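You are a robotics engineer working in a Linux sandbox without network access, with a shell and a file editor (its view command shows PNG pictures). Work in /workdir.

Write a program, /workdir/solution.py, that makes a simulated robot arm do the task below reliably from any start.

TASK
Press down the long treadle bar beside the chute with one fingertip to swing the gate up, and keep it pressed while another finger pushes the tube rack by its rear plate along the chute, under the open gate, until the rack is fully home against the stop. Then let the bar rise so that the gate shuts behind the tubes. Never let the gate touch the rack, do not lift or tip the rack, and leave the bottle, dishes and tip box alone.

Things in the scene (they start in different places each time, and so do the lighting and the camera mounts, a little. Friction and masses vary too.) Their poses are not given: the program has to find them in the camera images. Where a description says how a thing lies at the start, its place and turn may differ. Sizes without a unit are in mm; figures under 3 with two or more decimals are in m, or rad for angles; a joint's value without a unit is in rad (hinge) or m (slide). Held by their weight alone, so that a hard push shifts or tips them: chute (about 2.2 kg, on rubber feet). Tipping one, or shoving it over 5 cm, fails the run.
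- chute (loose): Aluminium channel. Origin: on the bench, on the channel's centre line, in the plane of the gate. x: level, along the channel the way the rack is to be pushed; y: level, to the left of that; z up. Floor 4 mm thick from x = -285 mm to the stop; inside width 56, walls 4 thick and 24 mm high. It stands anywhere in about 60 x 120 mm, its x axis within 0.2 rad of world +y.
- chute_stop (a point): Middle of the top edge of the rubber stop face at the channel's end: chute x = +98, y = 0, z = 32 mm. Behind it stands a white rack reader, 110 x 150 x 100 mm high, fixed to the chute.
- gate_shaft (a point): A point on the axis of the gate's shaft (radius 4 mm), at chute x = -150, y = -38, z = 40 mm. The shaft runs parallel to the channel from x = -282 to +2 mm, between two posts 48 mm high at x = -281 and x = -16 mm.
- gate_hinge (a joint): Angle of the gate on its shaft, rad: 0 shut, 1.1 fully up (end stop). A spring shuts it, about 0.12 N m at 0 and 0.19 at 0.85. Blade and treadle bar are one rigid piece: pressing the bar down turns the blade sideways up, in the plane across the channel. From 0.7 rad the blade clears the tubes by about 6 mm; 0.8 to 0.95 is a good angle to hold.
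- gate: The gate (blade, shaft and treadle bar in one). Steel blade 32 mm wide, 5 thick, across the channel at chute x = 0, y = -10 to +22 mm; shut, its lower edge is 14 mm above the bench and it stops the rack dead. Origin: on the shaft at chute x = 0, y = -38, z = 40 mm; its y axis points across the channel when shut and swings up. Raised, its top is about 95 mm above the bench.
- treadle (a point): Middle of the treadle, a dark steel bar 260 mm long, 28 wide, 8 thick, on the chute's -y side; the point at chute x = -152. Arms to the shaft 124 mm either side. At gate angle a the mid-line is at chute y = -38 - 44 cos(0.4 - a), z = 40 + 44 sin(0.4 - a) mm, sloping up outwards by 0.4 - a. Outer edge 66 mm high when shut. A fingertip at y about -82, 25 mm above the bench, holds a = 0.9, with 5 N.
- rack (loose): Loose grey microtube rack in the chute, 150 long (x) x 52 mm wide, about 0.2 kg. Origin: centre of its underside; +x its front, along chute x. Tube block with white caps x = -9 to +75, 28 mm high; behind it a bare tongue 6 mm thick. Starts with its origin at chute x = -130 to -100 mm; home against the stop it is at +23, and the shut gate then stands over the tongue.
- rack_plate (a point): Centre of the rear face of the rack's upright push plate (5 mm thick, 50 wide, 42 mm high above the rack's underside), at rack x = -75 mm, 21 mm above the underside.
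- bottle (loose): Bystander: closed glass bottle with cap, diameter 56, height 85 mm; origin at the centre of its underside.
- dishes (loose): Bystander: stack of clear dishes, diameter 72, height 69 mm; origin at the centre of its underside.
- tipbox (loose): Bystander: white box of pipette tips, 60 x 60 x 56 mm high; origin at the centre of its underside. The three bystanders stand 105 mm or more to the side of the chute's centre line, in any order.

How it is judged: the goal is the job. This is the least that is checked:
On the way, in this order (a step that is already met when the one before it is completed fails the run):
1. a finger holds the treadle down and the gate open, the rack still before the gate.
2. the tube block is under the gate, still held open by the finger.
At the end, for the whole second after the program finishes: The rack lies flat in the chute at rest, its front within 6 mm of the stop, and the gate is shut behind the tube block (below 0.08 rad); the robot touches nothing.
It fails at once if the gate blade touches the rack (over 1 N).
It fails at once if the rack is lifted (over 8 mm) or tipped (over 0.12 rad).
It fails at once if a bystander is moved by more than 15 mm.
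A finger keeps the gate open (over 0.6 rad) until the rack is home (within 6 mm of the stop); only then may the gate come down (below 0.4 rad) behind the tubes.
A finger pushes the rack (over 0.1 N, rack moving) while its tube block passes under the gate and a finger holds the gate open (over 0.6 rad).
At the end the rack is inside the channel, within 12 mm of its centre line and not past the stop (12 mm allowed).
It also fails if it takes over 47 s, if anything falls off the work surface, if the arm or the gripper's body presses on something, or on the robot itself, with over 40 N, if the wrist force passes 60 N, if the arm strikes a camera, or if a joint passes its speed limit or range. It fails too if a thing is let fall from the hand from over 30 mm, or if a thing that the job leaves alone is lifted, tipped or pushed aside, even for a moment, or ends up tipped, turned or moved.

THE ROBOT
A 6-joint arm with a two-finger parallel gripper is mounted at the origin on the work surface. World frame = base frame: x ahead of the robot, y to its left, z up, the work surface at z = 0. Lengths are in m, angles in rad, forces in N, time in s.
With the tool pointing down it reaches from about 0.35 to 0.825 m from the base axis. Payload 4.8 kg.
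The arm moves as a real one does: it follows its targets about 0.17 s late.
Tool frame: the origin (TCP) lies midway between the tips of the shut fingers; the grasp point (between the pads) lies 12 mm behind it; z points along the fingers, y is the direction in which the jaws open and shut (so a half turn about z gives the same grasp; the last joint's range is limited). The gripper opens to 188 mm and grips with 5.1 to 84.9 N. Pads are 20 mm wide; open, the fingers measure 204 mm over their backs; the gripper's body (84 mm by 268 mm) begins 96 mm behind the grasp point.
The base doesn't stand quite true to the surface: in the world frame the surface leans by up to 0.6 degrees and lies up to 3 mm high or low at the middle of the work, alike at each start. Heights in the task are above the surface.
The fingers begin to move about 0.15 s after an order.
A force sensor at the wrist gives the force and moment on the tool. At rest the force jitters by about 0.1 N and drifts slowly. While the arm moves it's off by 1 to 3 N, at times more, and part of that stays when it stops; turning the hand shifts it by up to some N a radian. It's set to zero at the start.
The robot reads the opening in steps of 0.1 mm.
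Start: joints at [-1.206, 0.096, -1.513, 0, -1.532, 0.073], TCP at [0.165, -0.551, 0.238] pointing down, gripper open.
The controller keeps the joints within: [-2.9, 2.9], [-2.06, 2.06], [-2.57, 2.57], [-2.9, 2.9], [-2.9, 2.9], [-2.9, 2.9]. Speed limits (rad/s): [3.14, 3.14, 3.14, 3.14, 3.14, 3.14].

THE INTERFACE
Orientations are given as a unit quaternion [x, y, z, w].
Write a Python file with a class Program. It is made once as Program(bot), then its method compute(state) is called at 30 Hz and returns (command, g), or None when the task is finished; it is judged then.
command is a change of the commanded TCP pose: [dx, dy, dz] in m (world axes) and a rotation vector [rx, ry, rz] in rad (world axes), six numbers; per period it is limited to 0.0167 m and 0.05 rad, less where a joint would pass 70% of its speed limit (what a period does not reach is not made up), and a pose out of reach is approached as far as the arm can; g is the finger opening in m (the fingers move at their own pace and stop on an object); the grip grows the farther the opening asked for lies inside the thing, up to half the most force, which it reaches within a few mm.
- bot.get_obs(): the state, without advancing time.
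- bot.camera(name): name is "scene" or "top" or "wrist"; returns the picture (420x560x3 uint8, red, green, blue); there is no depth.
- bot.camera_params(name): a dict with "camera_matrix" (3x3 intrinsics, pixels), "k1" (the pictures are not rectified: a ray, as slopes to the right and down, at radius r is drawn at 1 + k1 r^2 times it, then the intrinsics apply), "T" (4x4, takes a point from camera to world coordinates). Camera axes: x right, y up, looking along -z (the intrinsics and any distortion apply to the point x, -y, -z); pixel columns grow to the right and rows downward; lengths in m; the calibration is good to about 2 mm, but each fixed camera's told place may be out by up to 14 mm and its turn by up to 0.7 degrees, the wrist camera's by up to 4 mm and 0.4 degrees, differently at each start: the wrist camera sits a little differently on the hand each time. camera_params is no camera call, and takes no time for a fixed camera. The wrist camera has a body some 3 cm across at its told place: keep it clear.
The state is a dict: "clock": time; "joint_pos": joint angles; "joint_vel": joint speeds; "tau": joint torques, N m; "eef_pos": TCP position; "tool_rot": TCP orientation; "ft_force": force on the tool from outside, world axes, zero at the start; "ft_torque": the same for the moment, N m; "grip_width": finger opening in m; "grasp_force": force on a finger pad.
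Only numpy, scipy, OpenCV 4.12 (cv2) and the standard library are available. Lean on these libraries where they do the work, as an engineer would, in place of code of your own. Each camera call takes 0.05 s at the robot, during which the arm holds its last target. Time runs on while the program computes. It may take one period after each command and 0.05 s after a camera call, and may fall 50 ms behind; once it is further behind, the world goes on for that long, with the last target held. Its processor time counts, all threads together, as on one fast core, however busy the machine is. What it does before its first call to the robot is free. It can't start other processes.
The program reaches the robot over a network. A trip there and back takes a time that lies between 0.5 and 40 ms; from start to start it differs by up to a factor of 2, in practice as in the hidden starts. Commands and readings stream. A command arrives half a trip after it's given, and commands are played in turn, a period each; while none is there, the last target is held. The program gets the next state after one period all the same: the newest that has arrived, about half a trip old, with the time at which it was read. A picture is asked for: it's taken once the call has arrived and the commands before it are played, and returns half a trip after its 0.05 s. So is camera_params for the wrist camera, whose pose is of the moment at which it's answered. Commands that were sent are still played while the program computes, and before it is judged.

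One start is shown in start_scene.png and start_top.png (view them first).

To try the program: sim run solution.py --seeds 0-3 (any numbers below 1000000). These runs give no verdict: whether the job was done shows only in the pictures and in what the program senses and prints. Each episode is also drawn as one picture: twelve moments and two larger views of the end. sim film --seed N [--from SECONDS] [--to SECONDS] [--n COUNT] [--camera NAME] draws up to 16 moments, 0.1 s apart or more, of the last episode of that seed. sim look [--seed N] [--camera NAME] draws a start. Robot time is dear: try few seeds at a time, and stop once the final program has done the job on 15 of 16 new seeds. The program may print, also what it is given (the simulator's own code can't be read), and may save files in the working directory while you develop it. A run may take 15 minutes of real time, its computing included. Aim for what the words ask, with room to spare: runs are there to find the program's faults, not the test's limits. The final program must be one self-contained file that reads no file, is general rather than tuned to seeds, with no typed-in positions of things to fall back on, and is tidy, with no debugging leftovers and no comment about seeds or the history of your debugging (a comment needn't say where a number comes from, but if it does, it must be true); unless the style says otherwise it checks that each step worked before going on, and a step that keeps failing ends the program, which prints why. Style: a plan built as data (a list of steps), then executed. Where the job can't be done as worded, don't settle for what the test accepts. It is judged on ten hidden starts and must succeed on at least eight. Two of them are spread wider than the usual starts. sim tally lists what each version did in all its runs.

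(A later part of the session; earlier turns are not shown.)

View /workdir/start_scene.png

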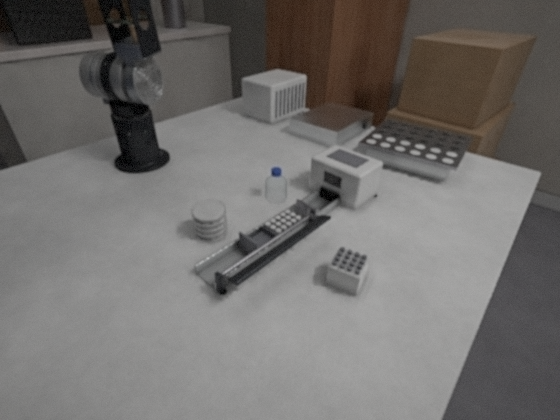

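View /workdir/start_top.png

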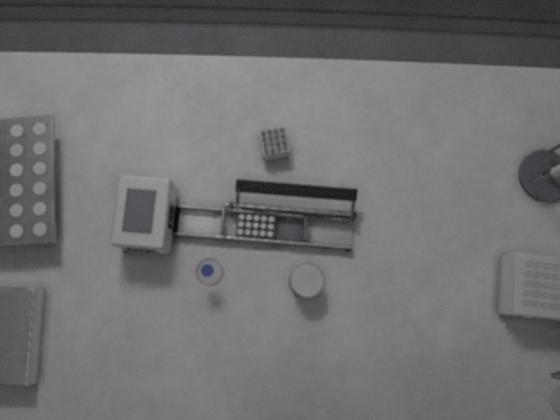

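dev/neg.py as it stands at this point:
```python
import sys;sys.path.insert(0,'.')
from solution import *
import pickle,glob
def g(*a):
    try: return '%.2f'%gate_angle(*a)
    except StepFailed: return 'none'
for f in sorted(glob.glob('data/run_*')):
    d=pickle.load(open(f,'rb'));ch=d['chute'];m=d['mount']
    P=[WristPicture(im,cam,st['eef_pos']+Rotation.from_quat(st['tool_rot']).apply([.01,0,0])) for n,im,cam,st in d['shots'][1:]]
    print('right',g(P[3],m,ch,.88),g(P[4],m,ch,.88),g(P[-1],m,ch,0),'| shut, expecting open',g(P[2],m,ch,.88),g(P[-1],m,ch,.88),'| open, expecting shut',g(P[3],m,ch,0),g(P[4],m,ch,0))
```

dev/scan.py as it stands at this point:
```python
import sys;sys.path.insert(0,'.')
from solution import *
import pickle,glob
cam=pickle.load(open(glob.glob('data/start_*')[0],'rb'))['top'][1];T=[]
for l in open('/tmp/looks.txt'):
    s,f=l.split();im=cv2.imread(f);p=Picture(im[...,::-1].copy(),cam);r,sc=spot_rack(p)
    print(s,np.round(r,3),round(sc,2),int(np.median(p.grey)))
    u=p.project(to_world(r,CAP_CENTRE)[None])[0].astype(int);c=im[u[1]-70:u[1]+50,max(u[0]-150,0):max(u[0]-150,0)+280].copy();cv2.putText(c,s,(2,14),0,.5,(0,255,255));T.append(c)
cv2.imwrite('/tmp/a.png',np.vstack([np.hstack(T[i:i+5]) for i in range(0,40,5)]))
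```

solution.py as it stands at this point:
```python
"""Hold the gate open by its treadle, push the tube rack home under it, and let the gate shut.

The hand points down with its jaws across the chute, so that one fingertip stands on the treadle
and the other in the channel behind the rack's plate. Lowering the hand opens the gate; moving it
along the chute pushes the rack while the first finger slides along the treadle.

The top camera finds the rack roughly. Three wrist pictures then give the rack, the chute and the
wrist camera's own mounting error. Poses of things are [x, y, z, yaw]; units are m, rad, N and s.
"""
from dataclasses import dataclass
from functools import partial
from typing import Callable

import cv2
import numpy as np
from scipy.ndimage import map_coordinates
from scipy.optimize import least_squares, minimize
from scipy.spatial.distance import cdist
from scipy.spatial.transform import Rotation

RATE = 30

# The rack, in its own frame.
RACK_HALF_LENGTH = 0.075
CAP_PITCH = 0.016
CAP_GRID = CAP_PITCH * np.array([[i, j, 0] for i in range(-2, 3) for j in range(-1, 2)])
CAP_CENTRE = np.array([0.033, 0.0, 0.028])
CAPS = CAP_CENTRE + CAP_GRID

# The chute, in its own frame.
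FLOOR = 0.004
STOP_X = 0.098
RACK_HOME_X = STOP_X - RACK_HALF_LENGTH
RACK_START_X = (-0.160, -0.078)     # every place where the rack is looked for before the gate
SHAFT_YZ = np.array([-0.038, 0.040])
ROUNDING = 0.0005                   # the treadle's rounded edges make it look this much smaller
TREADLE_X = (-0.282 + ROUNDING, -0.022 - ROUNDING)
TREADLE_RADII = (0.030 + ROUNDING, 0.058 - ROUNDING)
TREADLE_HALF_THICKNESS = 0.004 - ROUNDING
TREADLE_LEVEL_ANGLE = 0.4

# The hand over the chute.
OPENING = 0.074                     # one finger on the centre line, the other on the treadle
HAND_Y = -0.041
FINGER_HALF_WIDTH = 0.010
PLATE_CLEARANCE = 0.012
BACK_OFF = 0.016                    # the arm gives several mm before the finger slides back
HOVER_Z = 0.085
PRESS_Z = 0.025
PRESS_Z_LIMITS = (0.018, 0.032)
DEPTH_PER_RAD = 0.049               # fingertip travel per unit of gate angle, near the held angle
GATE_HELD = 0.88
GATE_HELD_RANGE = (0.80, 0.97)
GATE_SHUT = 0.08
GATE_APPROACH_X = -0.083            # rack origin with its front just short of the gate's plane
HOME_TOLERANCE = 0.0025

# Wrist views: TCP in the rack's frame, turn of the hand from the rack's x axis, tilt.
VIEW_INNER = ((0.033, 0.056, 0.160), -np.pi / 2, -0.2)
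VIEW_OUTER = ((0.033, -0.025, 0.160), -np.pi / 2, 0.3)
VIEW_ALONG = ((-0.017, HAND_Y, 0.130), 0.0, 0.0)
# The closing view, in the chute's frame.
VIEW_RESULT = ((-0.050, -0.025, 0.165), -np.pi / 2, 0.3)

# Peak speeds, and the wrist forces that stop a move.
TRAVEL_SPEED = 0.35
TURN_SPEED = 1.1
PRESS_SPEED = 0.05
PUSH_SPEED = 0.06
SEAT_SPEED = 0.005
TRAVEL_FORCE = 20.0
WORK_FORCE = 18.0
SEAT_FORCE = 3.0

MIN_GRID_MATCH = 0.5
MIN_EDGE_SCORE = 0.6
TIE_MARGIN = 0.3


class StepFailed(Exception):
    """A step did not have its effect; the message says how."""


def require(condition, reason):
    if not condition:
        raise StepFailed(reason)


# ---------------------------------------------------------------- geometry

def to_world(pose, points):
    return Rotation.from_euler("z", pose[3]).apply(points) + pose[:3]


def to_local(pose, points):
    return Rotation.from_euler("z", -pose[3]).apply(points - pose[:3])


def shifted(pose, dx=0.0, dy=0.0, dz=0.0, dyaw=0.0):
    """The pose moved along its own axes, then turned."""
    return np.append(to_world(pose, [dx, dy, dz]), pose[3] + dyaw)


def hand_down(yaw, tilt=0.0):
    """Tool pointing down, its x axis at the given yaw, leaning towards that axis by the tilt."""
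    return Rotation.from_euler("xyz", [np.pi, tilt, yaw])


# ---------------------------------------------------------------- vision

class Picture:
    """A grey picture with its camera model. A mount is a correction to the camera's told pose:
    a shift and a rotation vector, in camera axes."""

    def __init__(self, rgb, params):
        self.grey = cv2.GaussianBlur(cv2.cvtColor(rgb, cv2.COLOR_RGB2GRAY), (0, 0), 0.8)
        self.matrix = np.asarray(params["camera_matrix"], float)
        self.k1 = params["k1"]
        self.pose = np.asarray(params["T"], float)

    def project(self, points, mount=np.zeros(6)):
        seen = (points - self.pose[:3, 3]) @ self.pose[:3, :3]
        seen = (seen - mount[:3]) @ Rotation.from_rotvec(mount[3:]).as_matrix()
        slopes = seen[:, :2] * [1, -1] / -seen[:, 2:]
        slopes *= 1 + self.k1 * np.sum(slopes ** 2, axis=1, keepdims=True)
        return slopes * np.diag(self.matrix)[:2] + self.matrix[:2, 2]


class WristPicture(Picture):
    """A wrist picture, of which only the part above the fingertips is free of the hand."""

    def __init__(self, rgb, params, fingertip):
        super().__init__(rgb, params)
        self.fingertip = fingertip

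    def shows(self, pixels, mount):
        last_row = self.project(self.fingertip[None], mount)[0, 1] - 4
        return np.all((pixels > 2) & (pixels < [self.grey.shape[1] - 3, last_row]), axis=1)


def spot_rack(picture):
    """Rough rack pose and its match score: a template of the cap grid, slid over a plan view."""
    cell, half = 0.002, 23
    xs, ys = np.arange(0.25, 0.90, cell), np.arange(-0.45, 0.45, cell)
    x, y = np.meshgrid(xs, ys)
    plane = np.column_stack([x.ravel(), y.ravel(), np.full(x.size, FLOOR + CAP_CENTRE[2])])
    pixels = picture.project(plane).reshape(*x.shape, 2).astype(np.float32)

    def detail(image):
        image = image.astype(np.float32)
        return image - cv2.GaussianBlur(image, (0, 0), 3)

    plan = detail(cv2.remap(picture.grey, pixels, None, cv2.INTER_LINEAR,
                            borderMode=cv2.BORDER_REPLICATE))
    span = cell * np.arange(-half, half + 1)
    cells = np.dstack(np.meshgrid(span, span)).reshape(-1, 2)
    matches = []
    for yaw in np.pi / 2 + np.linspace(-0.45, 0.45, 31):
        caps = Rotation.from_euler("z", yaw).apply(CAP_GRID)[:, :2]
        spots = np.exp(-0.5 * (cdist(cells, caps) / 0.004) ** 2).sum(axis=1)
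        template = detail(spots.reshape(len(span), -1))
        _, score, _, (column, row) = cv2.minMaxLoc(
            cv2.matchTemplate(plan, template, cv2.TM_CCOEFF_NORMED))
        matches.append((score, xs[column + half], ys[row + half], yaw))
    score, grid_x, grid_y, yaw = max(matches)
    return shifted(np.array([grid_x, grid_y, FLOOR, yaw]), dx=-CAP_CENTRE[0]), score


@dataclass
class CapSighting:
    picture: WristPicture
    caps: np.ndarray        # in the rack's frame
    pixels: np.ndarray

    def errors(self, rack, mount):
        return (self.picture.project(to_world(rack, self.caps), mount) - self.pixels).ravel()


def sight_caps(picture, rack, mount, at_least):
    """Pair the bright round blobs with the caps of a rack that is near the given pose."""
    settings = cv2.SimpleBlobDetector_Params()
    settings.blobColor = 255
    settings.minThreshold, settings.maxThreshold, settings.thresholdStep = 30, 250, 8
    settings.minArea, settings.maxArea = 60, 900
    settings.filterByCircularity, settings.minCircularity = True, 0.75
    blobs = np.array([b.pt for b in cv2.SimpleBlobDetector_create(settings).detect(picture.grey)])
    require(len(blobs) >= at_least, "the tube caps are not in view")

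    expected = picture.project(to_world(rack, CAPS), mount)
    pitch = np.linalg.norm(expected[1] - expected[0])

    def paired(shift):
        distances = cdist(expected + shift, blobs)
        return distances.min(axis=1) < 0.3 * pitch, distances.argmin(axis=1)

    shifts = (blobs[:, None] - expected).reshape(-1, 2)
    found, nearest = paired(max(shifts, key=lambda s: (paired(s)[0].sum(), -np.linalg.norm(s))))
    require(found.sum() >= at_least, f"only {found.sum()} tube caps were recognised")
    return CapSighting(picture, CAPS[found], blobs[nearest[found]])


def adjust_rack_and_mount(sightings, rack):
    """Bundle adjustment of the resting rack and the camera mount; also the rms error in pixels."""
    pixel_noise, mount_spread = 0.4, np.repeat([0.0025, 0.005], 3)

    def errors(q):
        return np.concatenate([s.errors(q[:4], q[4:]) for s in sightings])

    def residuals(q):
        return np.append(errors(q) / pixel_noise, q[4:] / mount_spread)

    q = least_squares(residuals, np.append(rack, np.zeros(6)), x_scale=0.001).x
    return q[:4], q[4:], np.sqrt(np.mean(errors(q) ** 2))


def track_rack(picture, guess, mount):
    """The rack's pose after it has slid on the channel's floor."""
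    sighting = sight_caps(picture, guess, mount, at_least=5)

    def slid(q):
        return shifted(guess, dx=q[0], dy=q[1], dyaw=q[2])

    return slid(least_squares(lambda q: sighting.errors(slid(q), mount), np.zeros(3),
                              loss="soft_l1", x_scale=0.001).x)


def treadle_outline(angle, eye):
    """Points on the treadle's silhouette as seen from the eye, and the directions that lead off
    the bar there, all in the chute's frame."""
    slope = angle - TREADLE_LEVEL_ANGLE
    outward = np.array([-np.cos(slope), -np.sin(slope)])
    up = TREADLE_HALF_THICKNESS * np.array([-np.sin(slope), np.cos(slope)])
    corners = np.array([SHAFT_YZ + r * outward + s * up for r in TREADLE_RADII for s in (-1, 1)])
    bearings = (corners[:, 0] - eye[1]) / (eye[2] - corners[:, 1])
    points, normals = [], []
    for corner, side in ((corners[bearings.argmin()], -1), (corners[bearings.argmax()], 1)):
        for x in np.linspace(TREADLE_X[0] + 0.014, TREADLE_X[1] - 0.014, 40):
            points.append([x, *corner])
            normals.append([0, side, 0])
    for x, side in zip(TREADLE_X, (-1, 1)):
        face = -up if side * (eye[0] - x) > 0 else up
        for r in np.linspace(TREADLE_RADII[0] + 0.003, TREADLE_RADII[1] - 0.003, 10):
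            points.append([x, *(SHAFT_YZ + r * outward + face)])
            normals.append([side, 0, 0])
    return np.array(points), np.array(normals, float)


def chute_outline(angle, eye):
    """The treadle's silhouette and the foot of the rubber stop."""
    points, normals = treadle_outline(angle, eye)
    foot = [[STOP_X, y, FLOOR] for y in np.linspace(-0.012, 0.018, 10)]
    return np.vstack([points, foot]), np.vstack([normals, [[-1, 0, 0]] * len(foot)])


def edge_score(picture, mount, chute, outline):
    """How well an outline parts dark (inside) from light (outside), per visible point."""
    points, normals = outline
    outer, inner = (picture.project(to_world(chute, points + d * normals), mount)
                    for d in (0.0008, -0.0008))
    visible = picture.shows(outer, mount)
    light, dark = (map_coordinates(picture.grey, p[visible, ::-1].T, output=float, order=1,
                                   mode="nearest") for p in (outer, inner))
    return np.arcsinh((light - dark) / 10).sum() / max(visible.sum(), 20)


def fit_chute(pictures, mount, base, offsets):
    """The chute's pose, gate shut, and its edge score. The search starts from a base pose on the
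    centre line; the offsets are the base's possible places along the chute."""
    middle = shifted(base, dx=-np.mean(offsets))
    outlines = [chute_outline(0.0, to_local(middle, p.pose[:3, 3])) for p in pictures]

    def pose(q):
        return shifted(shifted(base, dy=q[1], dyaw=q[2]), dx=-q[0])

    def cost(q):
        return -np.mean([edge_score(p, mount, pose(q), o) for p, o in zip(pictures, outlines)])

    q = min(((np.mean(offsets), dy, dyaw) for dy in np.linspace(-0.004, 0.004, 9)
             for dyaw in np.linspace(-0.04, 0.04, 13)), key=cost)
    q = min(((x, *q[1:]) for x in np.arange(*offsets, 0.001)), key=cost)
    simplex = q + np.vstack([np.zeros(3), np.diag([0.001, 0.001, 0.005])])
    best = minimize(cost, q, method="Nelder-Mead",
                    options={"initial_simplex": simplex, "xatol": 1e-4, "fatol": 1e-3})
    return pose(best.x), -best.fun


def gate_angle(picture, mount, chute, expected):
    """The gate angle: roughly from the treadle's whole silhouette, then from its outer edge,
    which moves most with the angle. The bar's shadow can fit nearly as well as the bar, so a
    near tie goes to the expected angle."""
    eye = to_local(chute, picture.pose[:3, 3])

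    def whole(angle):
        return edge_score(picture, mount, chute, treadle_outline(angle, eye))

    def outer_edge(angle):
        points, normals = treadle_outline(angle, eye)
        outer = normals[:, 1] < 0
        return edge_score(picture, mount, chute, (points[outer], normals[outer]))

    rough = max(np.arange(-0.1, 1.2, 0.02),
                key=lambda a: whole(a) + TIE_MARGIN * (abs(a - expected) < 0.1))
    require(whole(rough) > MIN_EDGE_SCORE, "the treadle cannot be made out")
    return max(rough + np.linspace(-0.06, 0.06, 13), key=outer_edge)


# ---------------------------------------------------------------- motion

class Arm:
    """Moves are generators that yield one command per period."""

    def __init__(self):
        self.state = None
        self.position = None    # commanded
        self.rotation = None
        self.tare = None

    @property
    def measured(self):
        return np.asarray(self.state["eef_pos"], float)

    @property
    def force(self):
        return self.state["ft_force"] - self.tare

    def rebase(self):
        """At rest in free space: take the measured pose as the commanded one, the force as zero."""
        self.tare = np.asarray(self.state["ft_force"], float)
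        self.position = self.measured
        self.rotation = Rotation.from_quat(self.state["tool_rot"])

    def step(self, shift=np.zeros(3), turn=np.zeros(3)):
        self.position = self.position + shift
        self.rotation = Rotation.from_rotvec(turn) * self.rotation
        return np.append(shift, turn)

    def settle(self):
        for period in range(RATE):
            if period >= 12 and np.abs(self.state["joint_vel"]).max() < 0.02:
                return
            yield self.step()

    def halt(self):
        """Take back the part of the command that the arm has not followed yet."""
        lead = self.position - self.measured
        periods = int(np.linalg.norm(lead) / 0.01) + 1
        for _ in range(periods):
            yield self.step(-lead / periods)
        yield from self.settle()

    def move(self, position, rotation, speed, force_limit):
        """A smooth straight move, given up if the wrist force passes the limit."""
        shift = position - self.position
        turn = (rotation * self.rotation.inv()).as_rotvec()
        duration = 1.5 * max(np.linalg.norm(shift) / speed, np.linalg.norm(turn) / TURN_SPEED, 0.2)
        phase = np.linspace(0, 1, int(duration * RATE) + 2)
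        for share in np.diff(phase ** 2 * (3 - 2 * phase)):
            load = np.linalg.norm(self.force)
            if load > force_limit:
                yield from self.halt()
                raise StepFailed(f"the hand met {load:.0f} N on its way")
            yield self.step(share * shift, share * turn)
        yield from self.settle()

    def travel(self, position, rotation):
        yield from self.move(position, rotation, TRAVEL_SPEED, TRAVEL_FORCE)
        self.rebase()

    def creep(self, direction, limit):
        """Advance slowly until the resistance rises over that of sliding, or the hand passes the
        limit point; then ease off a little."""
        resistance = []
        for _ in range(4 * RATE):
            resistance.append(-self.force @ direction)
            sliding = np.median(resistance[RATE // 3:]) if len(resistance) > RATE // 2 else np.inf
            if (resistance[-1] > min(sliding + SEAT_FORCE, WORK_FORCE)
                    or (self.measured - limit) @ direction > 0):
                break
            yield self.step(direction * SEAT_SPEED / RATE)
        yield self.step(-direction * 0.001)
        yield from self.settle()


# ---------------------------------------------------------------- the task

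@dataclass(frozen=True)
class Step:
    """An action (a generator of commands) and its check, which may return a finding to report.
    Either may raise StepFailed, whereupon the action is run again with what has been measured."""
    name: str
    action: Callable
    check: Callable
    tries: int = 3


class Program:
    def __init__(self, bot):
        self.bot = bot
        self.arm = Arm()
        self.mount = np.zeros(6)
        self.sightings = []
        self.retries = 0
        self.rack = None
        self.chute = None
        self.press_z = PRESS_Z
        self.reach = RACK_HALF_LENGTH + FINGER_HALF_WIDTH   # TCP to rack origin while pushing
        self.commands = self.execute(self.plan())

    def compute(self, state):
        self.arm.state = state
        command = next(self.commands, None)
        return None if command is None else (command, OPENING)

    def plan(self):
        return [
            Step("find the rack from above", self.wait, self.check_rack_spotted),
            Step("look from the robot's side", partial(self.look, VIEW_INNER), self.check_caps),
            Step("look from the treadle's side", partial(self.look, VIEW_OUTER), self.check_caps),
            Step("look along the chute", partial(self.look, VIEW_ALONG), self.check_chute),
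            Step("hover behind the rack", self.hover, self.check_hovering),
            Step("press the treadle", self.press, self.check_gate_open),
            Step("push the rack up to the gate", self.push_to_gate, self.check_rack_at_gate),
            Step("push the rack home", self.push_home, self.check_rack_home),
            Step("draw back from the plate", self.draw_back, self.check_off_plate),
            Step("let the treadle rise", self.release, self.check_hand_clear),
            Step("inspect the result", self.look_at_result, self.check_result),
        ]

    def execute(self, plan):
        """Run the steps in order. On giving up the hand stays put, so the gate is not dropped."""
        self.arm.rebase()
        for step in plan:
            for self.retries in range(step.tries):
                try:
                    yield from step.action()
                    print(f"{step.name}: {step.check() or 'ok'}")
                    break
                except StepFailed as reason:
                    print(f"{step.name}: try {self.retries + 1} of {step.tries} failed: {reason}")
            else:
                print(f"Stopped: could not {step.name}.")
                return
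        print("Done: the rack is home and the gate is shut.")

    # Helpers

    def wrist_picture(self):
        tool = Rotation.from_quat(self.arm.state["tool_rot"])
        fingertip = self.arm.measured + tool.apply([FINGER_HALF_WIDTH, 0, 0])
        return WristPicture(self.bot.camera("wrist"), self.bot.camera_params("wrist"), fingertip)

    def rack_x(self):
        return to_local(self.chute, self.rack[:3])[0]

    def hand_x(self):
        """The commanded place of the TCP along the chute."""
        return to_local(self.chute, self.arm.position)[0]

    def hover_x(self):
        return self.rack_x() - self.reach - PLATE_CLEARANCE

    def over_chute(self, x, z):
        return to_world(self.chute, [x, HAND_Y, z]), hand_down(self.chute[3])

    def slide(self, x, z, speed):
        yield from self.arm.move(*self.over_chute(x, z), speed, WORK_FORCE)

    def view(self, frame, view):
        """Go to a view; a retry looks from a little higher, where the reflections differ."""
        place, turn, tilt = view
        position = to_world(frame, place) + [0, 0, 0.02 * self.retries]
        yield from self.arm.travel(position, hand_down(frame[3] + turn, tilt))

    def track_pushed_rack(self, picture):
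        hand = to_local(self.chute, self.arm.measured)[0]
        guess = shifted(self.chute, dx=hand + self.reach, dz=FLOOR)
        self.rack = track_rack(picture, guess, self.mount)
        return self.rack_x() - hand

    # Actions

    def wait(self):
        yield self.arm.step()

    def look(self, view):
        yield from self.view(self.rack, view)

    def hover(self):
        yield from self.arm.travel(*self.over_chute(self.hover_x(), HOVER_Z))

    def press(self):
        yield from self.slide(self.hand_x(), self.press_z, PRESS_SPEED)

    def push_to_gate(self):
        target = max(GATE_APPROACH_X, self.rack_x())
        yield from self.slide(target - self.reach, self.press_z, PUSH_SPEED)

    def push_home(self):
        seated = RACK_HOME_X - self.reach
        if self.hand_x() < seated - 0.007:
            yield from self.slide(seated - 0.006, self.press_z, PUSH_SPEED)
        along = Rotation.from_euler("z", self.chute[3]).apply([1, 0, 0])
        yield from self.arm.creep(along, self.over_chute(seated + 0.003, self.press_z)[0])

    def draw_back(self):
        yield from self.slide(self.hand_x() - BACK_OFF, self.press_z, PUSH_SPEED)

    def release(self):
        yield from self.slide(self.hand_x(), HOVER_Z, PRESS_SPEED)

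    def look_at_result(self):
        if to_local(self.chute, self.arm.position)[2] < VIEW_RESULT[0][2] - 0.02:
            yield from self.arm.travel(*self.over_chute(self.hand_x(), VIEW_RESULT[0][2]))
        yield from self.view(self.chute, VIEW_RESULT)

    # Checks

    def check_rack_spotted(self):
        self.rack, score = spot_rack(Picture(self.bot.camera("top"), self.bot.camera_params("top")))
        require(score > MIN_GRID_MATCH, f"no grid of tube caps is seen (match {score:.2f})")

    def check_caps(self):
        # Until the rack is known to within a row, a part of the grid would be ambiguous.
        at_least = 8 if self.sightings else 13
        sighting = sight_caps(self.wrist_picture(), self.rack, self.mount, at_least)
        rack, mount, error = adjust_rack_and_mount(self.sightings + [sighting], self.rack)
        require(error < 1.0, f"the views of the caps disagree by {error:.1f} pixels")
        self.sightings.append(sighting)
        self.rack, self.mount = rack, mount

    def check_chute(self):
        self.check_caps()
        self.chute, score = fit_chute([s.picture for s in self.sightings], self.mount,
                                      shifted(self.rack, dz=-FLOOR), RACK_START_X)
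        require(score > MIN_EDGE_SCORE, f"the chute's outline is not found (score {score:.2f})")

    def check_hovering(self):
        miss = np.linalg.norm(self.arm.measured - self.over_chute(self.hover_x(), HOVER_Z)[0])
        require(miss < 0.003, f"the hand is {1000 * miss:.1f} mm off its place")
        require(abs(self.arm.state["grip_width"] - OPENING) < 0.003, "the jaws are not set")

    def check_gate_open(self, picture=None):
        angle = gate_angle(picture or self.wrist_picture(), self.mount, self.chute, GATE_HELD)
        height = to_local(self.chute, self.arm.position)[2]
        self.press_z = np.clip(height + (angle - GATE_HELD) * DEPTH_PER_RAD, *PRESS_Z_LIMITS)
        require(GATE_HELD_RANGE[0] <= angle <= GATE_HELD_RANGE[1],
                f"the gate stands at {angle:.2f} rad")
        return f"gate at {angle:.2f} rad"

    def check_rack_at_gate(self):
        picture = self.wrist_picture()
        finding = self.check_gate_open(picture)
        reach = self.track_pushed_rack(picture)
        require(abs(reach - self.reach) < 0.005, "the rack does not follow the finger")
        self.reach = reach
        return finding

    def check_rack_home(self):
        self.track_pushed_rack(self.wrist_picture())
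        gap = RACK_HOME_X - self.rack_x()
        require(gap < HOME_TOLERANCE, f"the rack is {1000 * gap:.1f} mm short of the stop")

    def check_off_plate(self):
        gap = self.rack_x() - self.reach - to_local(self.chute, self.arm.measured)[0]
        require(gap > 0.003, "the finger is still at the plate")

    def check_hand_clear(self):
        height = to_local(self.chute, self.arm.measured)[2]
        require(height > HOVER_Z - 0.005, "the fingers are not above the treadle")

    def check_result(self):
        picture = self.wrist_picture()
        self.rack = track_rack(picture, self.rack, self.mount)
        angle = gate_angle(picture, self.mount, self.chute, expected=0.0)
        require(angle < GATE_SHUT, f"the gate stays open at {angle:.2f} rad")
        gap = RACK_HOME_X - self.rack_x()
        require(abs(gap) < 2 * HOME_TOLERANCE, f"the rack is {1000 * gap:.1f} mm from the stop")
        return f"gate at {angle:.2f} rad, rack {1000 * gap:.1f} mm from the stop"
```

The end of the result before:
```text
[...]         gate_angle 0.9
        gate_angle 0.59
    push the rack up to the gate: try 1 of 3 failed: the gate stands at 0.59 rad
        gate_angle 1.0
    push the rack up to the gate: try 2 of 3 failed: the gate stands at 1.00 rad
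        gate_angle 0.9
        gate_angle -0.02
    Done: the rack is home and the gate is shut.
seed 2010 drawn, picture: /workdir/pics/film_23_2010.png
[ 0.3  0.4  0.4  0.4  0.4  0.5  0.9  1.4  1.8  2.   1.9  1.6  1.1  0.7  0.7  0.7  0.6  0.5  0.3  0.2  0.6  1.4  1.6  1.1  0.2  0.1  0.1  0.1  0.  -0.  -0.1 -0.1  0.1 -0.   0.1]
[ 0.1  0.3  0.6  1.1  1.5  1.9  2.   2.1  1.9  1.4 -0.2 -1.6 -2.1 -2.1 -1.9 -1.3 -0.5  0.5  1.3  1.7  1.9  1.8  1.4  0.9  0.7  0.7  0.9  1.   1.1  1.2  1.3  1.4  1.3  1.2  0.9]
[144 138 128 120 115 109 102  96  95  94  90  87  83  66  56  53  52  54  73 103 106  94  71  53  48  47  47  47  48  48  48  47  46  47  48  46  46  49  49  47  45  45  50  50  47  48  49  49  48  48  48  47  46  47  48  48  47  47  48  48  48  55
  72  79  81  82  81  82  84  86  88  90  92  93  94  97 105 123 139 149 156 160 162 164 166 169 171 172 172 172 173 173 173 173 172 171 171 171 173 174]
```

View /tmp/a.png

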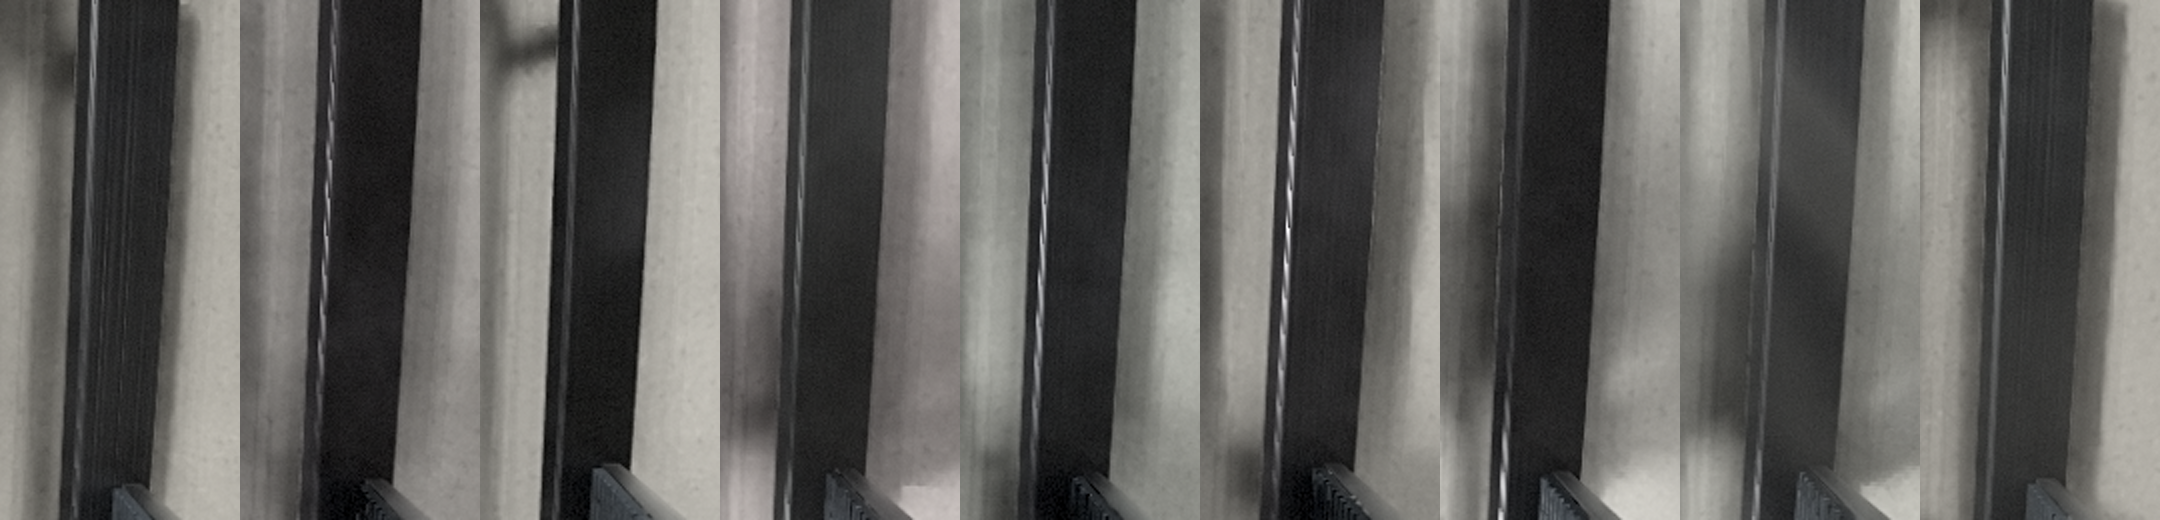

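```bash
cd /workdir; python3 - <<'E'
s=open('solution.py').read()
a=s.index('def gate_angle(');b=s.index('# ---------------------------------------------------------------- motion')
s=s[:a]+'''def gate_angle(picture, mount, chute, expected):
    """The gate angle, from the treadle's outer edge. The bar's shadow can draw a second edge
    beyond it, so of the clear edges the one nearest the expected angle is taken."""
    eye = to_local(chute, picture.pose[:3, 3])

    def score(angle):
        points, normals = treadle_outline(angle, eye)
        outer = normals[:, 1] < 0
        return edge_score(picture, mount, chute, (points[outer], normals[outer]))

    angles = np.arange(-0.2, 1.2, 0.01)
    edges, _ = find_peaks([score(a) for a in angles], height=MIN_TREADLE_SCORE, distance=8)
    require(len(edges) > 0, "the treadle cannot be made out")
    return min(angles[edges], key=lambda a: abs(a - expected))


'''+s[b:]
s=s.replace('MIN_EDGE_SCORE = 0.6\nTIE_MARGIN = 0.3\n','MIN_CHUTE_SCORE = 0.6\nMIN_TREADLE_SCORE = 0.9\n').replace('MIN_EDGE_SCORE','MIN_CHUTE_SCORE')
s=s.replace('from scipy.spatial.distance','from scipy.signal import find_peaks\nfrom scipy.spatial.distance')
open('solution.py','w').write(s)
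E
python3 dev/neg.py; python3 - <<'E'
import sys;sys.path.insert(0,'/workdir')
from solution import *
import pickle,glob
d=pickle.load(open(sorted(glob.glob('/workdir/data/run_*'))[-1],'rb'))
for n,im,cam,st in d['shots'][4:8]:
    p=WristPicture(im,cam,st['eef_pos']+Rotation.from_quat(st['tool_rot']).apply([.01,0,0]));print(to_local(d['chute'],st['eef_pos'])*1000,gate_angle(p,d['mount'],d['chute'],.88))
E
```

```text
right 0.89 0.86 -0.01 | shut, expecting open 0.32 -0.01 | open, expecting shut 0.76 0.74
right 0.88 0.85 -0.01 | shut, expecting open 0.24 -0.01 | open, expecting shut 0.65 0.85
right 0.87 0.90 -0.01 | shut, expecting open 0.33 -0.01 | open, expecting shut 0.87 0.90
right 0.90 0.85 0.00 | shut, expecting open 0.38 0.00 | open, expecting shut 0.64 0.58
right 0.89 0.84 -0.01 | shut, expecting open 0.81 -0.01 | open, expecting shut 0.65 0.57
right 0.89 0.85 0.00 | shut, expecting open 0.73 0.37 | open, expecting shut 0.55 0.47
right 0.90 0.85 -0.02 | shut, expecting open 0.35 -0.02 | open, expecting shut 0.78 0.85
right 0.85 0.85 0.00 | shut, expecting open 0.17 0.00 | open, expecting shut 0.60 0.85
right 0.90 0.84 -0.02 | shut, expecting open 0.28 -0.02 | open, expecting shut 0.69 0.59
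[-202.36115317  -38.78050912   23.55931003] 0.900000000000001
[-168.52141204  -41.29747086   24.69917349] 0.840000000000001
[-167.58467637  -39.44463733   17.66611966] 0.870000000000001
[-167.42170618  -41.25491261   20.80959131] 0.900000000000001
```

```bash
cd /workdir; python3 - <<'E'
s=open('solution.py').read()
a=s.index('def gate_angle(');b=s.index('# ---------------------------------------------------------------- motion')
s=s[:a]+'''def gate_angle(picture, mount, chute, expected):
    """The gate angle: roughly from both long edges of the treadle, then from the outer one, which
    moves most with the angle. The bar's shadow can pass for the outer edge, but then the true
    edge lies just inside it, which counts against it. A near tie goes to the expected angle."""
    eye = to_local(chute, picture.pose[:3, 3])
    angles = np.arange(-0.1, 1.2, 0.01)

    def scores(angle):
        points, normals = treadle_outline(angle, eye)
        return [edge_score(picture, mount, chute, (points[side], normals[side]))
                for side in (normals[:, 1] < 0, normals[:, 1] > 0)]

    outer, inner = np.transpose([scores(a) for a in angles])
    inside = np.array([outer[(angles > a + 0.1) & (angles < a + 0.4)].max(initial=0)
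                       for a in angles])
    fit = (outer - inside + inner) / 2
    rough = np.argmax(fit + TIE_MARGIN * (abs(angles - expected) < 0.1))
    near = np.flatnonzero(abs(angles - angles[rough]) < 0.085)
    best = near[outer[near].argmax()]
    require(outer[best] > MIN_EDGE_SCORE, "the treadle cannot be made out")
    return angles[best]


'''+s[b:]
s=s.replace('MIN_CHUTE_SCORE = 0.6\nMIN_TREADLE_SCORE = 0.9\n','MIN_EDGE_SCORE = 0.6\nTIE_MARGIN = 0.3\n').replace('MIN_CHUTE_SCORE','MIN_EDGE_SCORE')
s=s.replace('from scipy.signal import find_peaks\n','')
open('solution.py','w').write(s)
open('/tmp/dbg.py','w').write(s.replace("    return angles[best]","    f=fit+TIE_MARGIN*(abs(angles-expected)<0.1);r=np.where(abs(angles-angles[best])>.14,f,-9)\n    return '%.2f[%.1f v %.1f@%.2f]'%(angles[best],f[rough],r.max(),angles[r.argmax()])"))
E
python3 dev/neg.py; python3 - <<'E'
import sys;sys.path.insert(0,'/tmp')
from dbg import *
import pickle,glob
for f in sorted(glob.glob('/workdir/data/run_*')):
  d=pickle.load(open(f,'rb'));S=d['shots'];o=[]
  for k,(n,im,cam,st) in enumerate(S[4:-2]+S[-1:]):
    p=WristPicture(im,cam,st['eef_pos']+Rotation.from_quat(st['tool_rot']).apply([.01,0,0]));o.append(gate_angle(p,d['mount'],d['chute'],0 if k==len(S)-6 else .88))
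  print(o)
E
```

```text
right 0.89 0.86 -0.01 | shut, expecting open 0.32 -0.01 | open, expecting shut 0.89 0.86
right 0.88 0.85 -0.01 | shut, expecting open 0.03 -0.01 | open, expecting shut 0.88 0.85
right 0.87 0.90 -0.01 | shut, expecting open 0.33 -0.01 | open, expecting shut 0.87 0.90
right 0.90 0.85 -0.00 | shut, expecting open none -0.00 | open, expecting shut 0.90 0.85
right 0.89 0.84 -0.01 | shut, expecting open 0.03 -0.01 | open, expecting shut 0.89 0.84
right 0.89 0.85 -0.00 | shut, expecting open 0.07 1.19 | open, expecting shut 0.89 0.85
right 0.90 0.85 -0.02 | shut, expecting open 0.02 -0.02 | open, expecting shut 0.90 0.85
right 0.85 0.85 -0.00 | shut, expecting open none -0.00 | open, expecting shut 0.85 0.85
right 0.90 0.84 -0.02 | shut, expecting open none -0.02 | open, expecting shut 0.90 0.84
['0.89[2.3 v 0.6@1.17]', '0.86[2.1 v 0.7@1.15]', '-0.01[2.5 v 0.3@1.19]']
['0.88[2.7 v 0.2@0.62]', '0.85[2.7 v 0.2@1.04]', '-0.01[1.8 v 0.4@1.19]']
['0.87[3.2 v 0.1@1.03]', '0.90[3.1 v 0.1@1.05]', '-0.01[2.9 v 0.8@1.19]']
['0.90[2.5 v 0.4@0.63]', '0.85[2.4 v 0.3@1.19]', '-0.00[1.1 v 0.8@1.19]']
['0.89[2.7 v 0.7@0.62]', '0.84[2.6 v 0.5@-0.10]', '-0.01[1.9 v 0.9@1.19]']
['0.89[2.5 v 1.0@0.62]', '0.85[2.5 v 0.8@0.56]', '-0.00[0.8 v 0.8@1.19]']
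['0.90[2.0 v 0.4@1.10]', '0.85[2.0 v 0.6@1.18]', '-0.02[2.3 v 0.5@1.19]']
['0.85[1.7 v 0.5@1.00]', '0.85[1.6 v 0.4@1.18]', '-0.00[1.5 v 1.1@1.19]']
['0.90[2.1 v 0.7@1.05]', '0.84[1.8 v 1.0@0.56]', '0.90[1.9 v 0.5@1.09]', '0.90[1.9 v 0.6@1.05]', '-0.02[2.1 v 0.1@0.34]']
```

```bash
cd /workdir; python3 - <<'E'
s=open('solution.py').read()
a=s.index('    inside = np.array([outer');b=s.index('# ---------------------------------------------------------------- motion')
s=s[:a]+'''    inside = np.array([outer[(angles > a + 0.1) & (angles < a + 0.4)].max(initial=0)
                       for a in angles])
    clean = outer - inside
    fit = (clean + np.maximum(inner, 0)) / 2 + TIE_MARGIN * (abs(angles - expected) < 0.1)
    rough = angles[fit.argmax()]
    best = np.where(abs(angles - rough) < 0.065, clean, -np.inf).argmax()
    require(outer[best] > MIN_EDGE_SCORE, "the treadle cannot be made out")
    return angles[best]


'''+s[b:]
s=s.replace("angles = np.arange(-0.1, 1.2, 0.01)","angles = np.arange(-0.1, GATE_END_STOP + 0.005, 0.01)").replace("TREADLE_LEVEL_ANGLE = 0.4\n","TREADLE_LEVEL_ANGLE = 0.4\nGATE_END_STOP = 1.1\n")
open('solution.py','w').write(s)
open('/tmp/dbg.py','w').write(s.replace("    return angles[best]","    r=np.where(abs(angles-angles[best])>.14,fit,-9)\n    return '%.2f[%.1f v %.1f@%.2f]'%(angles[best],fit.max(),r.max(),angles[r.argmax()])"))
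E
python3 dev/neg.py; python3 - <<'E'
import sys;sys.path.insert(0,'/tmp')
from dbg import *
import pickle,glob,time
for f in sorted(glob.glob('/workdir/data/run_*')):
  d=pickle.load(open(f,'rb'));S=d['shots'];o=[]
  for k,(n,im,cam,st) in enumerate(S[4:-2]+S[-1:]):
    t=time.time();p=WristPicture(im,cam,st['eef_pos']+Rotation.from_quat(st['tool_rot']).apply([.01,0,0]));o.append(gate_angle(p,d['mount'],d['chute'],0 if k==len(S)-6 else .88))
  print(o,round(time.time()-t,2))
E
```

```text
right 0.89 0.86 -0.01 | shut, expecting open 0.34 -0.01 | open, expecting shut 0.89 0.86
right 0.88 0.85 -0.01 | shut, expecting open 0.32 -0.01 | open, expecting shut 0.88 0.85
right 0.88 0.90 -0.01 | shut, expecting open 0.38 -0.01 | open, expecting shut 0.88 0.90
right 0.90 0.85 -0.00 | shut, expecting open 0.35 -0.00 | open, expecting shut 0.90 0.85
right 0.89 0.84 -0.01 | shut, expecting open 0.34 -0.01 | open, expecting shut 0.89 0.84
right 0.89 0.85 -0.00 | shut, expecting open 0.05 -0.00 | open, expecting shut 0.89 0.85
right 0.90 0.85 -0.02 | shut, expecting open 0.02 -0.02 | open, expecting shut 0.90 0.85
right 0.85 0.85 -0.00 | shut, expecting open 0.33 -0.00 | open, expecting shut 0.85 0.85
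right 0.90 0.84 -0.02 | shut, expecting open 0.34 -0.02 | open, expecting shut 0.90 0.84
['0.89[2.4 v 0.2@1.10]', '0.86[2.2 v 0.3@1.10]', '-0.01[2.5 v 0.1@0.23]'] 0.05
['0.88[2.7 v 0.2@0.62]', '0.85[2.7 v 0.3@1.04]', '-0.01[1.8 v 0.3@1.02]'] 0.05
['0.88[3.2 v 0.2@1.03]', '0.90[3.1 v 0.2@1.05]', '-0.01[2.9 v -0.2@0.67]'] 0.05
['0.90[2.5 v 0.4@0.63]', '0.85[2.4 v 0.3@1.00]', '-0.00[1.3 v 0.4@0.25]'] 0.05
['0.89[2.7 v 0.7@0.62]', '0.84[2.6 v 0.5@-0.10]', '-0.01[1.9 v 0.2@1.06]'] 0.05
['0.89[2.5 v 1.0@0.62]', '0.85[2.5 v 0.8@0.56]', '-0.00[1.1 v 0.5@1.10]'] 0.05
['0.90[2.0 v 0.4@1.10]', '0.85[2.0 v 0.3@1.02]', '-0.02[2.3 v 0.1@1.01]'] 0.05
['0.85[1.7 v 0.5@1.00]', '0.85[1.6 v 0.4@1.00]', '-0.00[1.6 v 0.1@0.18]'] 0.05
['0.90[2.1 v 0.7@1.05]', '0.84[1.8 v 1.0@0.56]', '1.00[1.9 v 0.4@0.85]', '0.90[1.9 v 0.6@1.05]', '-0.02[2.1 v 0.1@1.03]'] 0.06
```

```bash
cd /workdir; md5sum solution.py; awk 'length>100' solution.py; sim run solution.py --seeds 3000-3003 | grep -vE ": ok$|printed|drawn"
```

```text
68dce9cd427e25cc0860bb10d8dea23d  solution.py
seed 3000: ran (25.06 s, 0.38 s of it while the program computed)
  peaks (forces smoothed over 0.04 s; joint_speed as a share of its limit): {'wrist_N': 7.79, 'joint_speed': 0.46}
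    press the treadle: gate at 0.87 rad
    push the rack up to the gate: gate at 0.84 rad
    inspect the result: gate at -0.01 rad, rack 0.5 mm from the stop
    Done: the rack is home and the gate is shut.
seed 3001: ran (25.56 s, 0.38 s of it while the program computed)
  peaks (forces smoothed over 0.04 s; joint_speed as a share of its limit): {'wrist_N': 8.3, 'joint_speed': 0.46}
    press the treadle: gate at 0.88 rad
    push the rack up to the gate: gate at 0.85 rad
    inspect the result: gate at -0.01 rad, rack 0.3 mm from the stop
    Done: the rack is home and the gate is shut.
seed 3002: ran (25.57 s, 0.39 s of it while the program computed)
  peaks (forces smoothed over 0.04 s; joint_speed as a share of its limit): {'wrist_N': 7.99, 'joint_speed': 0.47}
    press the treadle: gate at 0.88 rad
    push the rack up to the gate: gate at 0.85 rad
    inspect the result: gate at -0.02 rad, rack 0.8 mm from the stop
    Done: the rack is home and the gate is shut.
seed 3003: ran (25.77 s, 0.38 s of it while the program computed)
  peaks (forces smoothed over 0.04 s; joint_speed as a share of its limit): {'wrist_N': 7.59, 'joint_speed': 0.45}
    press the treadle: gate at 0.85 rad
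    push the rack up to the gate: gate at 0.87 rad
    inspect the result: gate at -0.01 rad, rack 0.6 mm from the stop
    Done: the rack is home and the gate is shut.
4 run
```

```bash
cd /workdir; sim run solution.py --seeds 3004-3009 | grep -vE ": ok$|printed|drawn"
```

```text
seed 3004: ran (25.47 s, 0.39 s of it while the program computed)
  peaks (forces smoothed over 0.04 s; joint_speed as a share of its limit): {'wrist_N': 7.78, 'joint_speed': 0.45}
    press the treadle: gate at 0.87 rad
    push the rack up to the gate: gate at 0.85 rad
    inspect the result: gate at -0.01 rad, rack 0.7 mm from the stop
    Done: the rack is home and the gate is shut.
seed 3005: ran (25.28 s, 0.38 s of it while the program computed)
  peaks (forces smoothed over 0.04 s; joint_speed as a share of its limit): {'wrist_N': 9.48, 'joint_speed': 0.45}
    press the treadle: gate at 0.88 rad
    push the rack up to the gate: gate at 0.84 rad
    inspect the result: gate at -0.01 rad, rack 0.7 mm from the stop
    Done: the rack is home and the gate is shut.
seed 3006: ran (25.43 s, 0.38 s of it while the program computed)
  peaks (forces smoothed over 0.04 s; joint_speed as a share of its limit): {'wrist_N': 8.52, 'joint_speed': 0.48}
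    press the treadle: gate at 0.90 rad
    push the rack up to the gate: gate at 0.84 rad
    inspect the result: gate at -0.01 rad, rack 1.4 mm from the stop
    Done: the rack is home and the gate is shut.
seed 3007: ran (25.37 s, 0.39 s of it while the program computed)
  peaks (forces smoothed over 0.04 s; joint_speed as a share of its limit): {'wrist_N': 9.33, 'joint_speed': 0.45}
    press the treadle: gate at 0.86 rad
    push the rack up to the gate: gate at 0.84 rad
    inspect the result: gate at -0.01 rad, rack 0.8 mm from the stop
    Done: the rack is home and the gate is shut.
seed 3008: ran (25.25 s, 0.3 s of it while the program computed)
  peaks (forces smoothed over 0.04 s; joint_speed as a share of its limit): {'wrist_N': 7.5, 'joint_speed': 0.45}
    press the treadle: gate at 0.84 rad
    push the rack up to the gate: gate at 0.86 rad
    inspect the result: gate at -0.02 rad, rack 0.8 mm from the stop
    Done: the rack is home and the gate is shut.
seed 3009: ran (25.79 s, 0.34 s of it while the program computed)
  peaks (forces smoothed over 0.04 s; joint_speed as a share of its limit): {'wrist_N': 7.58, 'joint_speed': 0.46}
    press the treadle: gate at 0.89 rad
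    push the rack up to the gate: gate at 0.85 rad
    inspect the result: gate at -0.02 rad, rack 1.0 mm from the stop
    Done: the rack is home and the gate is shut.
6 run
```

```bash
cd /workdir; sim run solution.py --seeds 3010-3015 | grep -vE ": ok$|printed|drawn"; python3 -c "
import cv2,glob,numpy as np
I=[]
for s in range(3000,3016):
    im=cv2.imread(glob.glob(f'pics/film_*_{s}.png')[0])[740:960,60:480].copy();cv2.putText(im,str(s),(2,16),0,.6,(0,255,255));I.append(im)
cv2.imwrite('/tmp/a.png',np.vstack([np.hstack(I[i:i+4]) for i in range(0,16,4)]))
I=[]
for s in range(3000,3016):
    im=cv2.imread(glob.glob(f'pics/film_*_{s}.png')[0]);a=im[40:200,70:270].astype(int);b=im[490:650,970:1170].astype(int)
    I.append(np.hstack([a,b]).astype(np.uint8))
cv2.imwrite('/tmp/b.png',np.vstack([np.hstack(I[i:i+4]) for i in range(0,16,4)]))"; sim tally | tail -40; md5sum solution.py
```

View /tmp/a.png

View /tmp/b.png

```text
seed 3010: ran (25.23 s, 0.38 s of it while the program computed)
  peaks (forces smoothed over 0.04 s; joint_speed as a share of its limit): {'wrist_N': 8.61, 'joint_speed': 0.48}
    press the treadle: gate at 0.89 rad
    push the rack up to the gate: gate at 0.85 rad
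    inspect the result: gate at -0.02 rad, rack 0.8 mm from the stop
    Done: the rack is home and the gate is shut.
seed 3011: ran (25.38 s, 0.37 s of it while the program computed)
  peaks (forces smoothed over 0.04 s; joint_speed as a share of its limit): {'wrist_N': 7.66, 'joint_speed': 0.51}
    press the treadle: gate at 0.86 rad
    push the rack up to the gate: gate at 0.86 rad
    inspect the result: gate at -0.01 rad, rack 0.6 mm from the stop
    Done: the rack is home and the gate is shut.
seed 3012: ran (24.97 s, 0.38 s of it while the program computed)
  peaks (forces smoothed over 0.04 s; joint_speed as a share of its limit): {'wrist_N': 10.05, 'joint_speed': 0.49}
    press the treadle: gate at 0.90 rad
    push the rack up to the gate: gate at 0.83 rad
    inspect the result: gate at -0.01 rad, rack 0.6 mm from the stop
    Done: the rack is home and the gate is shut.
seed 3013: ran (25.57 s, 0.38 s of it while the program computed)
  peaks (forces smoothed over 0.04 s; joint_speed as a share of its limit): {'wrist_N': 8.82, 'joint_speed': 0.47}
    press the treadle: gate at 0.89 rad
    push the rack up to the gate: gate at 0.85 rad
    inspect the result: gate at -0.01 rad, rack 1.0 mm from the stop
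    Done: the rack is home and the gate is shut.
seed 3014: ran (25.49 s, 0.38 s of it while the program computed)
  peaks (forces smoothed over 0.04 s; joint_speed as a share of its limit): {'wrist_N': 7.87, 'joint_speed': 0.47}
    press the treadle: gate at 0.88 rad
    push the rack up to the gate: gate at 0.84 rad
    inspect the result: gate at -0.01 rad, rack 0.9 mm from the stop
    Done: the rack is home and the gate is shut.
seed 3015: ran (25.3 s, 0.38 s of it while the program computed)
  peaks (forces smoothed over 0.04 s; joint_speed as a share of its limit): {'wrist_N': 7.8, 'joint_speed': 0.48}
    press the treadle: gate at 0.89 rad
    push the rack up to the gate: gate at 0.84 rad
    inspect the result: gate at -0.01 rad, rack 0.9 mm from the stop
    Done: the rack is home and the gate is shut.
6 run
version 1, dev/p0.py: 1 runs, on seeds 1; peak wrist force 2 N, highest fall 0 mm, largest shift of a thing to be left alone 0 mm
version 2, dev/p1.py: 1 runs, on seeds 6; peak wrist force 4 N, highest fall 0 mm, largest shift of a thing to be left alone 0 mm
version 3, dev/rec.py: 1 runs, on seeds 0; peak wrist force 9 N, highest fall 0 mm, largest shift of a thing to be left alone 0 mm
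version 4, dev/rec.py: 3 runs, on seeds 4-6; peak wrist force 8 N, highest fall 0 mm, largest shift of a thing to be left alone 0 mm
version 5, dev/rec.py: 4 runs, on seeds 107,113,120,128; peak wrist force 10 N, highest fall 0 mm, largest shift of a thing to be left alone 0 mm
version 6, solution.py: 12 runs, on seeds 2000-2011; peak wrist force 10 N, highest fall 0 mm, largest shift of a thing to be left alone 0 mm
version 7, dev/rec.py: 1 runs, on seeds 2010; peak wrist force 9 N, highest fall 0 mm, largest shift of a thing to be left alone 0 mm
version 8, solution.py as it stands: 16 runs, on seeds 3000-3015; peak wrist force 10 N, highest fall 0 mm, largest shift of a thing to be left alone 0 mm
68dce9cd427e25cc0860bb10d8dea23d  solution.py
```

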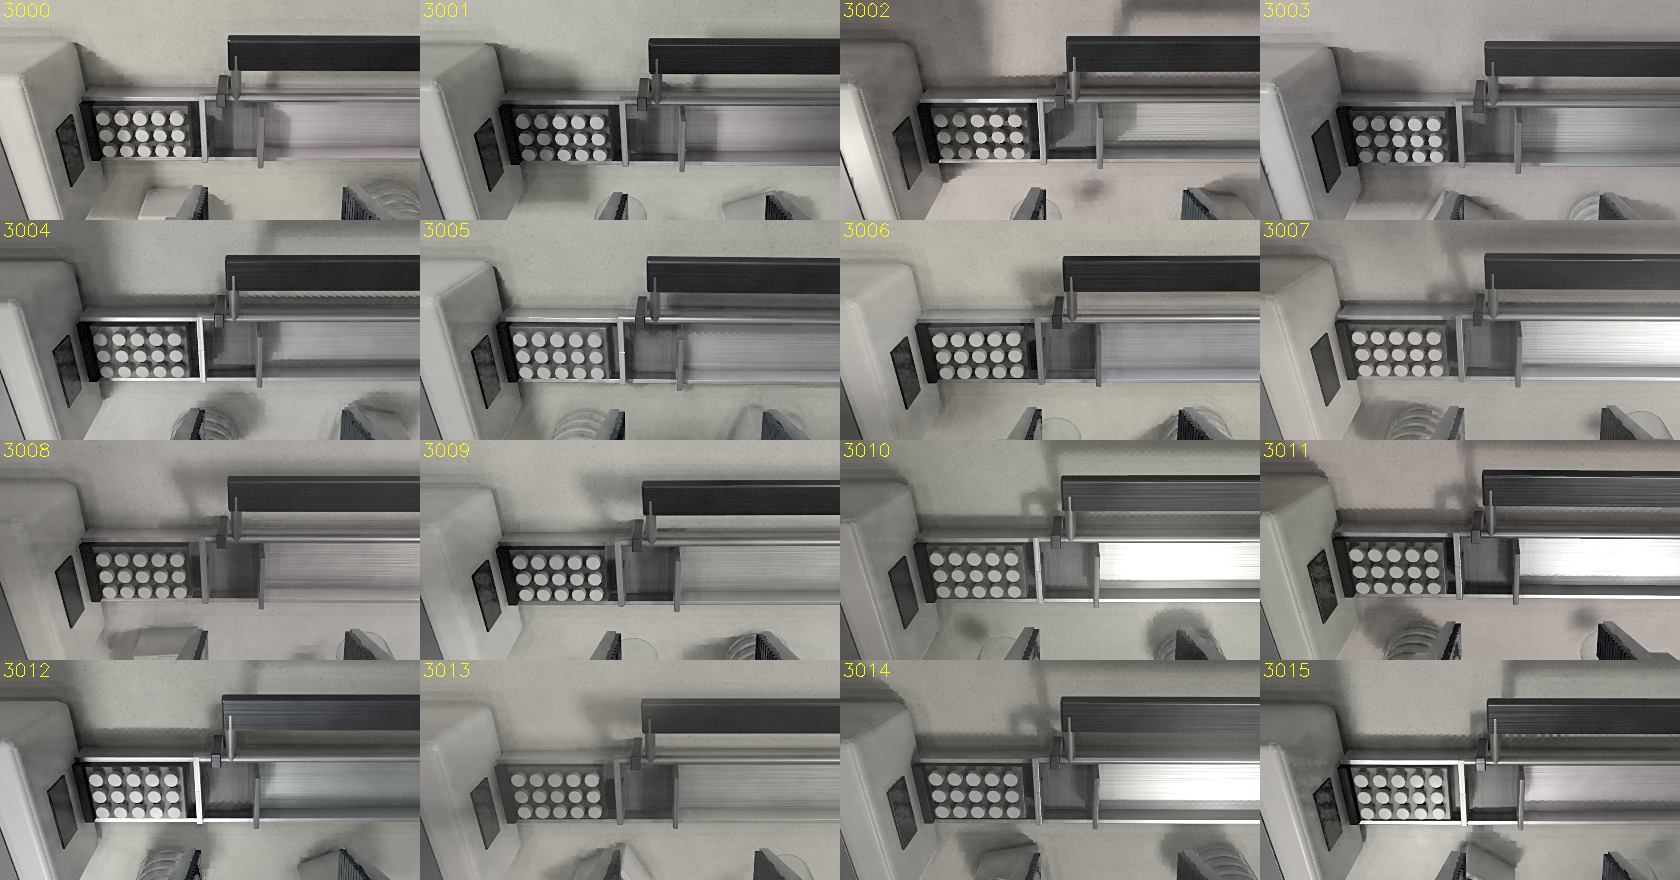

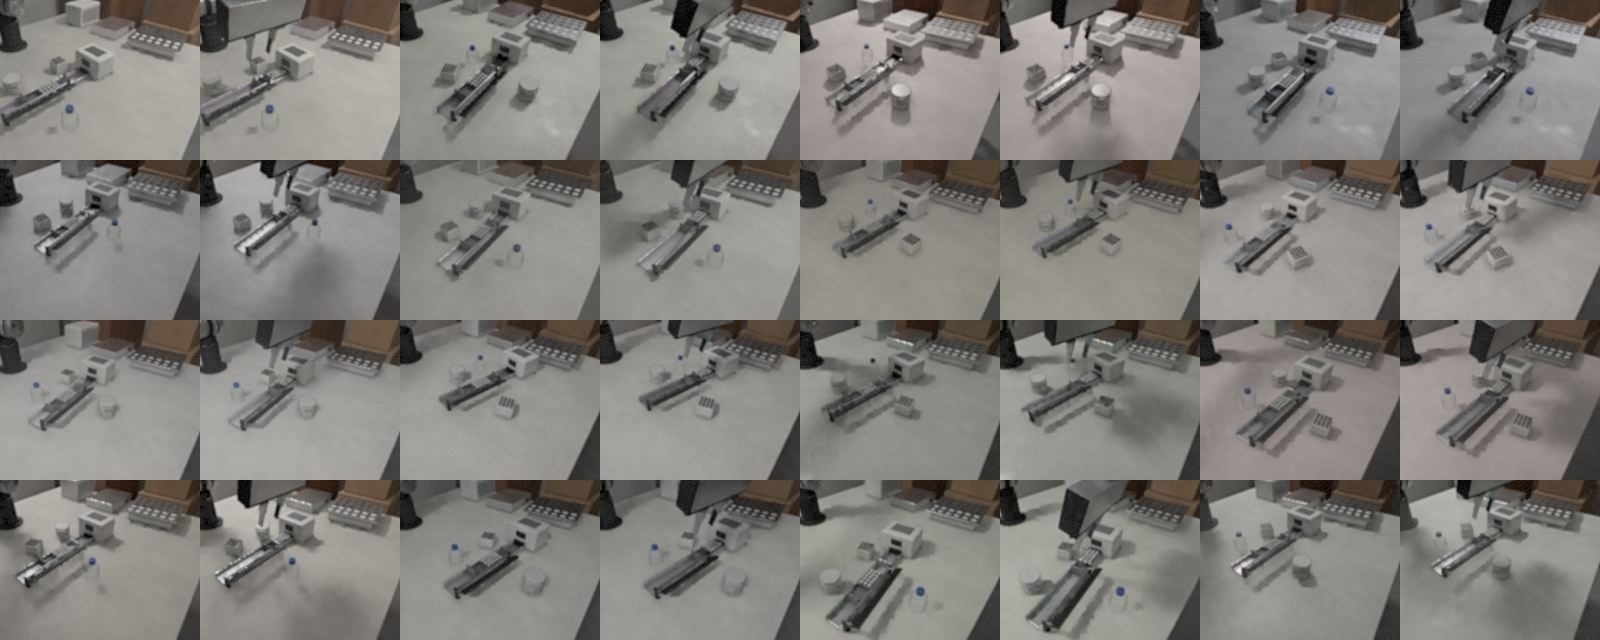

